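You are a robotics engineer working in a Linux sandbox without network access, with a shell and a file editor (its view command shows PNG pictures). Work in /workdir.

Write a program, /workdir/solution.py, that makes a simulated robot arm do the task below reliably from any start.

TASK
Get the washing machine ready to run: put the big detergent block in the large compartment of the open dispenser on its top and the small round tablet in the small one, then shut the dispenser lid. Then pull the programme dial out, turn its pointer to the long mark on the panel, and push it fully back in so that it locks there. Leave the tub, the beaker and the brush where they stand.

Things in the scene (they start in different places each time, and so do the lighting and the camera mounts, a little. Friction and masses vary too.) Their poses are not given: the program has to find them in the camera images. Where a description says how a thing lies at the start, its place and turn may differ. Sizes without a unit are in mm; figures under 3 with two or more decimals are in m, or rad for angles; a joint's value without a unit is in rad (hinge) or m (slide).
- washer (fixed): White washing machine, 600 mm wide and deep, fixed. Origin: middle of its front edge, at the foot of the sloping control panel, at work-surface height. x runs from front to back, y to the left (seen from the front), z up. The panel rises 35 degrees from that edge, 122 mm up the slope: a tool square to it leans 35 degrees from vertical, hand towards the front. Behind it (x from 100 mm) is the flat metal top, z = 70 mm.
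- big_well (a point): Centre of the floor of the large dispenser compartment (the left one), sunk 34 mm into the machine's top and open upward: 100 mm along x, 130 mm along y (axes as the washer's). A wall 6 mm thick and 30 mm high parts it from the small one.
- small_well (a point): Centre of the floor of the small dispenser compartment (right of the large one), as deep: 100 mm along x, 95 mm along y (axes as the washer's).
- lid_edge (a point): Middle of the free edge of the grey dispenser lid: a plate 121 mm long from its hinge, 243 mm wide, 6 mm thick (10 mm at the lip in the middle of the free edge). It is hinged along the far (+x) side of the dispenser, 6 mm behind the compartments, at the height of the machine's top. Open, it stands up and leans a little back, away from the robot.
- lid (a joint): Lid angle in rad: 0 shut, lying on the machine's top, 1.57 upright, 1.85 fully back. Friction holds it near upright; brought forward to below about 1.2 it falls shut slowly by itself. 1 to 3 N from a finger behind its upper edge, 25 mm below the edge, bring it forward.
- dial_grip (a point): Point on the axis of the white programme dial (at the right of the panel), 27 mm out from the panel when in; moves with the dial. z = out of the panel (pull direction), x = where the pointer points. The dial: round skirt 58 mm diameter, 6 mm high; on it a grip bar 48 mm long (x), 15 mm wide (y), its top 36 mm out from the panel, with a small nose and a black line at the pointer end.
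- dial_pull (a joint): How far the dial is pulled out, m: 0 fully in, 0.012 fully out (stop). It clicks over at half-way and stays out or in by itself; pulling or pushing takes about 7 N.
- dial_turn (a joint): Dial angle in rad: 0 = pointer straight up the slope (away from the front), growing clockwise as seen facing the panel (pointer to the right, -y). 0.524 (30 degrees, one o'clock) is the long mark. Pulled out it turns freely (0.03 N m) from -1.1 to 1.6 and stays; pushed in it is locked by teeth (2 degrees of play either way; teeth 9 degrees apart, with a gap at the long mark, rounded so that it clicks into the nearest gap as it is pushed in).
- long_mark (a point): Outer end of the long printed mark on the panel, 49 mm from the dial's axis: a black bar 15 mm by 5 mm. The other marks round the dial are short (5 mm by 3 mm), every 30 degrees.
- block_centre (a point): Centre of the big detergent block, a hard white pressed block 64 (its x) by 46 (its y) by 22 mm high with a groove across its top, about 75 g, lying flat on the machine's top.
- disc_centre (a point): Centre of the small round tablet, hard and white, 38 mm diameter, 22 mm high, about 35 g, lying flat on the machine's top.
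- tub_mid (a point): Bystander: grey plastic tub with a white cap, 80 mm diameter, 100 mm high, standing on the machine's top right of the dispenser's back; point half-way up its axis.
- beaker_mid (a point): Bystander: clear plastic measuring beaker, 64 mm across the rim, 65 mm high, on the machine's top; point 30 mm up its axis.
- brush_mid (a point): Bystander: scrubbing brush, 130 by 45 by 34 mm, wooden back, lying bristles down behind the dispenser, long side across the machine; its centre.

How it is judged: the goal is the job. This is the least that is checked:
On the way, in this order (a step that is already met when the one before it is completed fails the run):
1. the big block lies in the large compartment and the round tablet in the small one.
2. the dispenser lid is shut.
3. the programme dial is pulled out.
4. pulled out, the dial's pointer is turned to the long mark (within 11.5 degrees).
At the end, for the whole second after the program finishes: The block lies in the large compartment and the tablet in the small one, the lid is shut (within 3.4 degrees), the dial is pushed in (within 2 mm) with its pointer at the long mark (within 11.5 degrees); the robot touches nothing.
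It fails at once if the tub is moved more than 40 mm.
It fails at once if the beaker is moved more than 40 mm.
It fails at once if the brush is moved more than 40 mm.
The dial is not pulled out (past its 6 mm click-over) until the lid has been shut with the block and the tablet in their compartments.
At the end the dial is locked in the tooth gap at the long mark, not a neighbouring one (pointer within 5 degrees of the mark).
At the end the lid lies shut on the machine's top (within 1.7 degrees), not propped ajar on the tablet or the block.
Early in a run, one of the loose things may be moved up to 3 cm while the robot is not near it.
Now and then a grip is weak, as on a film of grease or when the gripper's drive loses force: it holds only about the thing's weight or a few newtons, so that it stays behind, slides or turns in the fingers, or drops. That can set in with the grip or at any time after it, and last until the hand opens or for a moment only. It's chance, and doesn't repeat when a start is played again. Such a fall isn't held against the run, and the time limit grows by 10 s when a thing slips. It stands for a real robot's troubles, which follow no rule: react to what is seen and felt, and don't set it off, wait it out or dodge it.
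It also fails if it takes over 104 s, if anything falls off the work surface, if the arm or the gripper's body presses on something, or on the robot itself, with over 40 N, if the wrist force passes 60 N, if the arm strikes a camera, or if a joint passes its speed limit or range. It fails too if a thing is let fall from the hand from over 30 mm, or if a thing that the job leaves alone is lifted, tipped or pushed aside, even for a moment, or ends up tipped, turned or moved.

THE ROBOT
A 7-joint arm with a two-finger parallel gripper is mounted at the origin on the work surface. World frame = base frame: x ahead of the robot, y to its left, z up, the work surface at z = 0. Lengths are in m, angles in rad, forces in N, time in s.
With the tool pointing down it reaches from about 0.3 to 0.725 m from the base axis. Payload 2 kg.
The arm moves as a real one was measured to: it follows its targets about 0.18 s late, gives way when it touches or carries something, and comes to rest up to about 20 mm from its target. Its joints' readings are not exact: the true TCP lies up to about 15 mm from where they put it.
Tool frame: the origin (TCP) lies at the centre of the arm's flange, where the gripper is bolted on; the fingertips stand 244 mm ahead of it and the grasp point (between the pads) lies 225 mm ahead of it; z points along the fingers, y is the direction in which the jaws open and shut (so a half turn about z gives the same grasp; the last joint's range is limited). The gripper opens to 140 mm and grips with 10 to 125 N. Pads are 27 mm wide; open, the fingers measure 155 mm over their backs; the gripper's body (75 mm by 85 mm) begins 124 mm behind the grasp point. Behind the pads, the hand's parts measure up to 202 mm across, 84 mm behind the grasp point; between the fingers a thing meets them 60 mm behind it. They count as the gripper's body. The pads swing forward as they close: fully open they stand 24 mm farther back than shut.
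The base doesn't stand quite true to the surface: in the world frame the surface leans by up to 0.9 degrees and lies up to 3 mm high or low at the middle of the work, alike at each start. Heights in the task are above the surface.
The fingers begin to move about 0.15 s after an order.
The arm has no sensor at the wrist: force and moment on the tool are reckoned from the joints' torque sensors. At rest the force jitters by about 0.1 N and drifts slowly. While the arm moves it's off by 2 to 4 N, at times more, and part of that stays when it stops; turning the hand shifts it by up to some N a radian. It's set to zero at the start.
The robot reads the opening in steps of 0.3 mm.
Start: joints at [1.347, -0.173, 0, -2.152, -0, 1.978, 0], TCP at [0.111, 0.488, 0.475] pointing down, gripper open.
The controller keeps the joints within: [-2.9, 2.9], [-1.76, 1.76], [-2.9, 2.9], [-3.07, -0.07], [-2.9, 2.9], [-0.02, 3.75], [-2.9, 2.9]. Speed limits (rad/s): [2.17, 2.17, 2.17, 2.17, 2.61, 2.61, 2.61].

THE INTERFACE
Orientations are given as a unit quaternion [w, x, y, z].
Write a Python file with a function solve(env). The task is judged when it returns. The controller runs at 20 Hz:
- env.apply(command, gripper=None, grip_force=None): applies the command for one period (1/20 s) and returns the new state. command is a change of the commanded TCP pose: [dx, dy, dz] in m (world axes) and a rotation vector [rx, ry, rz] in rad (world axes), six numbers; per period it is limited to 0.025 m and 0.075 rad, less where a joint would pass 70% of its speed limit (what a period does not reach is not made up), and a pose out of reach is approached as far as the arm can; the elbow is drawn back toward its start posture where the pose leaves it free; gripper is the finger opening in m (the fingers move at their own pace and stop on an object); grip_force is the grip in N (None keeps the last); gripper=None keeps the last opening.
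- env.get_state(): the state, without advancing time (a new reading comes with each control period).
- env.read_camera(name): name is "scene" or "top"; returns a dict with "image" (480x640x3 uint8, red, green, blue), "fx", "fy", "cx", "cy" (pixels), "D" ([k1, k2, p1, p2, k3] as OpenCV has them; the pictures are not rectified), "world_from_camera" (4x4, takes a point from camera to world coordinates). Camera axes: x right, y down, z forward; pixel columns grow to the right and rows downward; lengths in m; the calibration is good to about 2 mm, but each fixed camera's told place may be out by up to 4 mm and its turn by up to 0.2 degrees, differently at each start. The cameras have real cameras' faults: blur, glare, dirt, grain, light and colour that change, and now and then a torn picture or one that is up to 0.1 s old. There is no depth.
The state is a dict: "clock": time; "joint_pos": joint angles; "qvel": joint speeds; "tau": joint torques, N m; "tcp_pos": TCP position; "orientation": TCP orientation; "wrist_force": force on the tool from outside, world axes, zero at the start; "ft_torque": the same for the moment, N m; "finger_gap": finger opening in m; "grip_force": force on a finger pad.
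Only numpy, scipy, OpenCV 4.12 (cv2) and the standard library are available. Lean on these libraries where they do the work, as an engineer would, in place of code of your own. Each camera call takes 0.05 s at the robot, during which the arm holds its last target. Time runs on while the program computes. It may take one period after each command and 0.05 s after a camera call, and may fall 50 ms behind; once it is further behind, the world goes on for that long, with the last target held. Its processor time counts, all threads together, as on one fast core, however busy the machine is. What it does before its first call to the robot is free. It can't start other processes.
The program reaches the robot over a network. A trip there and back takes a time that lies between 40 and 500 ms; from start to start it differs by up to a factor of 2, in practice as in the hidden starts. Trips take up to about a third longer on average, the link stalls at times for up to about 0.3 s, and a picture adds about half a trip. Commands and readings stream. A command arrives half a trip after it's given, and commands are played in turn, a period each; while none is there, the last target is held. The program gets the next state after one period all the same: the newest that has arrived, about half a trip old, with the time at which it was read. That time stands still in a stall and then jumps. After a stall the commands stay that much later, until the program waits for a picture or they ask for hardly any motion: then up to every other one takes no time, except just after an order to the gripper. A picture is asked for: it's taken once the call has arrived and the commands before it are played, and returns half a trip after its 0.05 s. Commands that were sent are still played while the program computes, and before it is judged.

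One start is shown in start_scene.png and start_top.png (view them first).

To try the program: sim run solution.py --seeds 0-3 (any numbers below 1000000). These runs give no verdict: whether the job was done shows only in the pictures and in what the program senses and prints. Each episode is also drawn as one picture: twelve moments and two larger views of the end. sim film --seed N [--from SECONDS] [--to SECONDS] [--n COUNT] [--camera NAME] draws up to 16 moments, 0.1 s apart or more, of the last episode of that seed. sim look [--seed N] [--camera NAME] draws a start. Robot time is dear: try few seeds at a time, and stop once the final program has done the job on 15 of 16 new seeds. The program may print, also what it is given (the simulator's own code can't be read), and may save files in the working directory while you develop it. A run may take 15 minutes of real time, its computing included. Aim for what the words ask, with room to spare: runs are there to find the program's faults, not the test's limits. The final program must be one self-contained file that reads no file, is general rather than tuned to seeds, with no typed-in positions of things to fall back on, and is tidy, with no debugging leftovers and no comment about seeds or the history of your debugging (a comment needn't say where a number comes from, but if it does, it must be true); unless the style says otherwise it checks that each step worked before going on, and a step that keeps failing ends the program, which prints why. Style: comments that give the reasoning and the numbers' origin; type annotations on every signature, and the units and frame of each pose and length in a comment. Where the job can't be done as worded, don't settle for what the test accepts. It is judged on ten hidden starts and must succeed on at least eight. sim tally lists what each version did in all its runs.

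View /workdir/start_scene.png

View /workdir/start_top.png

```bash
cd /workdir; ls -la; sim --help; sim run --help; sim look --help; sim film --help; nproc; python3 -c "import cv2, scipy, sys; print(cv2.__version__, scipy.__version__, sys.version)"; python3 -c "import matplotlib"
```

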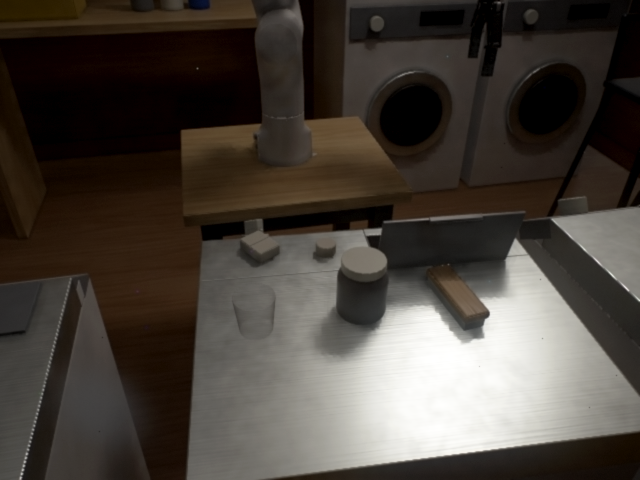

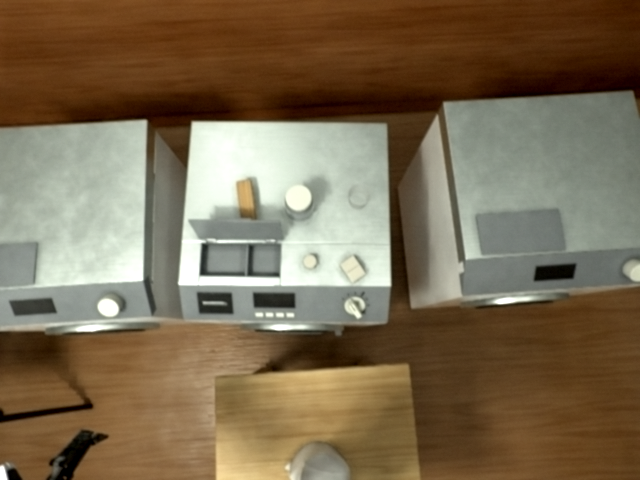

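```text
total 624
drwxr-xr-x  3 agent agent   4096 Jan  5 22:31 .
drwxr-xr-x 23 root  root    4096 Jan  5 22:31 ..
drwxr-xr-x  2 agent agent   4096 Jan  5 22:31 pics
-rw-r--r--  1 agent agent 289180 Jan  1  1970 start_scene.png
-rw-r--r--  1 agent agent 334455 Jan  1  1970 start_top.png
usage: sim [-h] {run,look,film,tally} ...

positional arguments:
  {run,look,film,tally}

options:
  -h, --help            show this help message and exit
usage: sim run [-h] [--seeds SEEDS] [--film] program

positional arguments:
  program

options:
  -h, --help     show this help message and exit
  --seeds SEEDS
  --film
usage: sim look [-h] [--seed SEED] [--camera CAMERA]

options:
  -h, --help       show this help message and exit
  --seed SEED
  --camera CAMERA
usage: sim film [-h] [--seed SEED] [--from START] [--to STOP] [--n N]
                [--camera CAMERA]

options:
  -h, --help       show this help message and exit
  --seed SEED
  --from START
  --to STOP
  --n N
  --camera CAMERA
4
4.12.0 1.16.1 3.13.15 (main, Aug  5 2026, 12:25:43) [GCC 15.3.0]
Traceback (most recent call last):
  File "<string>", line 1, in <module>
    import matplotlib
ModuleNotFoundError: No module named 'matplotlib'
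```

```bash
cd /workdir; mkdir -p data; cat > probe.py <<'E'
import numpy as np, pickle, time, os
def solve(env):
    out={'state':env.get_state(),'top':[],'scene':[]}
    for i in range(4):
        for n in ('top','scene'):
            out[n].append(env.read_camera(n))
        print(env.get_state()['clock'])
    k=int(abs(out['top'][0]['world_from_camera'][0,3])*1e7)
    pickle.dump(out,open(f'/workdir/data/p_{k}.pkl','wb'))
    print(k,out['state'])
    for n in ('top','scene'):
        print({a:b for a,b in out[n][0].items() if a!='image'})
E
time sim run probe.py --seeds 0-3; ls data pics
```

```text
seed 0: ran (3.15 s)
  peaks (forces smoothed over 0.04 s; joint_speed as a share of its limit): {'wrist_N': 0.04, 'joint_speed': 0.0}
  printed:
    0.4
    0.85
    1.3167
    1.7917
    3926594 {'clock': 0.0, 'joint_pos': array([ 1.34699866e+00, -1.68153725e-01,  2.73474091e-06, -2.15212661e+00,
           -8.05085524e-08,  1.97838586e+00,  2.62776522e-06]), 'qvel': array([-0.00299871, -0.00143652, -0.0023571 , -0.00033439,  0.00149359,
            0.00470224,  0.00051548]), 'tau': array([-3.08491200e-01, -2.63033482e+01, -5.48926536e-01,  2.45073377e+01,
            6.46017539e-01,  2.73665817e+00,  1.92288177e-02]), 'tcp_pos': array([0.11111279, 0.48817732, 0.47226808]), 'orientation': array([ 0.0017426 ,  0.78164075,  0.62372264, -0.00218336]), 'wrist_force': array([0., 0., 0.]), 'ft_torque': array([-0.00159525, -0.00103186, -0.0023995 ]), 'grip_force': 0.0, 'finger_gap': 0.14005800000000002}
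    {'fx': 422.91999999999996, 'fy': 422.91999999999996, 'cx': 319.5, 'cy': 239.5, 'D': array([-0.05,  0.06,  0.  ,  0.  ,  0.  ]), 'world_from_camera': array([[ 0.02447489, -0.98211351,  0.18669233,  0.39265948],
           [-0.99966984, -0.02550494, -0.00311713, -0.03555248],
           [ 0.00782295, -0.1865544 , -0.98241349,  1.26896014],
           [ 0.        ,  0.        ,  0.        ,  1.        ]])}
    {'fx': 534.53, 'fy': 534.53, 'cx': 319.5, 'cy': 239.5, 'D': array([0., 0., 0., 0., 0.]), 'world_from_camera': array([[ 2.18782597e-01,  5.54222703e-01, -8.03101096e-01,
             1.35150849e+00],
           [ 9.75772811e-01, -1.25330218e-01,  1.79331417e-01,
            -2.10966005e-01],
           [-1.26329300e-03, -8.22878808e-01, -5.68215516e-01,
             6.56031234e-01],
           [ 0.00000000e+00,  0.00000000e+00,  0.00000000e+00,
             1.00000000e+00]])}
seed 1: ran (2.83 s)
  peaks (forces smoothed over 0.04 s; joint_speed as a share of its limit): {'wrist_N': 0.04, 'joint_speed': 0.0}
  printed:
    0.3
    0.7333
    1.1083
    1.4667
    3942831 {'clock': 0.0, 'joint_pos': array([ 1.34700046e+00, -1.68152080e-01,  2.31436992e-07, -2.15212840e+00,
            4.26560316e-07,  1.97839061e+00, -9.20207351e-07]), 'qvel': array([-0.00257808, -0.00036828,  0.00313082,  0.00215403,  0.00185466,
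            0.00251885,  0.00133957]), 'tau': array([-3.07385252e-01, -2.62951189e+01, -5.44970411e-01,  2.45171338e+01,
            6.53348096e-01,  2.73981879e+00,  1.90999689e-02]), 'tcp_pos': array([0.11111323, 0.48817764, 0.47226683]), 'orientation': array([ 0.00174183,  0.78163992,  0.62372368, -0.00218312]), 'wrist_force': array([0., 0., 0.]), 'ft_torque': array([ 0.00236785, -0.00541754,  0.00160283]), 'grip_force': 0.0, 'finger_gap': 0.14005800000000002}
    {'fx': 422.91999999999996, 'fy': 422.91999999999996, 'cx': 319.5, 'cy': 239.5, 'D': array([-0.05,  0.06,  0.  ,  0.  ,  0.  ]), 'world_from_camera': array([[-0.12346875, -0.97351192,  0.19243185,  0.39428312],
           [-0.99233193,  0.12000389, -0.0296041 , -0.01570672],
           [ 0.00572738, -0.19461145, -0.98086369,  1.25232377],
           [ 0.        ,  0.        ,  0.        ,  1.        ]])}
    {'fx': 534.53, 'fy': 534.53, 'cx': 319.5, 'cy': 239.5, 'D': array([0., 0., 0., 0., 0.]), 'world_from_camera': array([[ 0.21743318,  0.58021452, -0.78490376,  1.33482459],
           [ 0.97579243, -0.14856802,  0.16048889, -0.19079118],
           [-0.02349361, -0.80079876, -0.59847256,  0.65850415],
           [ 0.        ,  0.        ,  0.        ,  1.        ]])}
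seed 2: ran (3.18 s)
  peaks (forces smoothed over 0.04 s; joint_speed as a share of its limit): {'wrist_N': 0.04, 'joint_speed': 0.0}
  printed:
    0.4667
    0.9167
    1.35
    1.8
    3903373 {'clock': 0.0, 'joint_pos': array([ 1.34700288e+00, -1.68152019e-01,  1.38591617e-06, -2.15212678e+00,
           -1.52636982e-06,  1.97839205e+00,  2.76060819e-07]), 'qvel': array([ 0.00167085,  0.00077939,  0.00174894, -0.00243142,  0.00149957,
            0.00105115,  0.00045041]), 'tau': array([-3.08639660e-01, -2.63026724e+01, -5.57269753e-01,  2.45072479e+01,
            6.48272044e-01,  2.73721668e+00,  1.03275271e-02]), 'tcp_pos': array([0.1111117 , 0.48817846, 0.47226769]), 'orientation': array([ 0.00174168,  0.78163895,  0.62372491, -0.00218133]), 'wrist_force': array([0., 0., 0.]), 'ft_torque': array([ 0.00059634,  0.00311112, -0.00169443]), 'grip_force': 0.0, 'finger_gap': 0.14005800000000002}
    {'fx': 422.91999999999996, 'fy': 422.91999999999996, 'cx': 319.5, 'cy': 239.5, 'D': array([-0.05,  0.06,  0.  ,  0.  ,  0.  ]), 'world_from_camera': array([[ 0.15033777, -0.97091546,  0.18633767,  0.39033739],
           [-0.98863126, -0.14813976,  0.02574592, -0.04341302],
           [ 0.00260691, -0.18808983, -0.98214837,  1.2515109 ],
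           [ 0.        ,  0.        ,  0.        ,  1.        ]])}
    {'fx': 534.53, 'fy': 534.53, 'cx': 319.5, 'cy': 239.5, 'D': array([0., 0., 0., 0., 0.]), 'world_from_camera': array([[ 0.21615121,  0.5577801 , -0.80134887,  1.32462781],
           [ 0.9763348 , -0.11759618,  0.1814979 , -0.18635476],
           [ 0.00700035, -0.82161579, -0.56999868,  0.6527678 ],
           [ 0.        ,  0.        ,  0.        ,  1.        ]])}
seed 3: ran (3.1 s)
  peaks (forces smoothed over 0.04 s; joint_speed as a share of its limit): {'wrist_N': 0.04, 'joint_speed': 0.0}
  printed:
    0.35
    0.8417
    1.2583
    1.75
    4198941 {'clock': 0.0, 'joint_pos': array([ 1.34700114e+00, -1.68152342e-01, -4.06931264e-07, -2.15212699e+00,
            2.84245620e-06,  1.97838967e+00,  8.42079217e-07]), 'qvel': array([ 1.69377739e-04,  1.34709589e-03, -5.42516852e-04, -1.76168814e-03,
            1.05988604e-04, -1.41473281e-03,  7.53021158e-05]), 'tau': array([-3.00284774e-01, -2.62991582e+01, -5.52973325e-01,  2.44997325e+01,
            6.48058097e-01,  2.74199317e+00,  2.08174593e-02]), 'tcp_pos': array([0.1111131 , 0.48817779, 0.47226755]), 'orientation': array([ 0.0017407 ,  0.78164076,  0.62372264, -0.00218356]), 'wrist_force': array([0., 0., 0.]), 'ft_torque': array([-0.00157591, -0.0021908 , -0.00335011]), 'grip_force': 0.0, 'finger_gap': 0.14005800000000002}
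    {'fx': 422.91999999999996, 'fy': 422.91999999999996, 'cx': 319.5, 'cy': 239.5, 'D': array([-0.05,  0.06,  0.  ,  0.  ,  0.  ]), 'world_from_camera': array([[ 1.46544637e-02, -9.89166489e-01,  1.46064722e-01,
             4.19894143e-01],
           [-9.99892387e-01, -1.43981120e-02,  2.81215610e-03,
            -4.69022389e-02],
           [-6.78634344e-04, -1.46090214e-01, -9.89271039e-01,
             1.28448817e+00],
           [ 0.00000000e+00,  0.00000000e+00,  0.00000000e+00,
             1.00000000e+00]])}
    {'fx': 534.53, 'fy': 534.53, 'cx': 319.5, 'cy': 239.5, 'D': array([0., 0., 0., 0., 0.]), 'world_from_camera': array([[ 0.19563219,  0.54903811, -0.81257935,  1.34098977],
           [ 0.98062478, -0.11809892,  0.15629362, -0.18701457],
           [-0.01015359, -0.82741151, -0.56150432,  0.65310061],
           [ 0.        ,  0.        ,  0.        ,  1.        ]])}
4 run
data:
p_3903373.pkl
p_3926594.pkl
p_3942831.pkl
p_4198941.pkl

pics:

real	0m7.154s
user	0m0.024s
sys	0m0.000s
```

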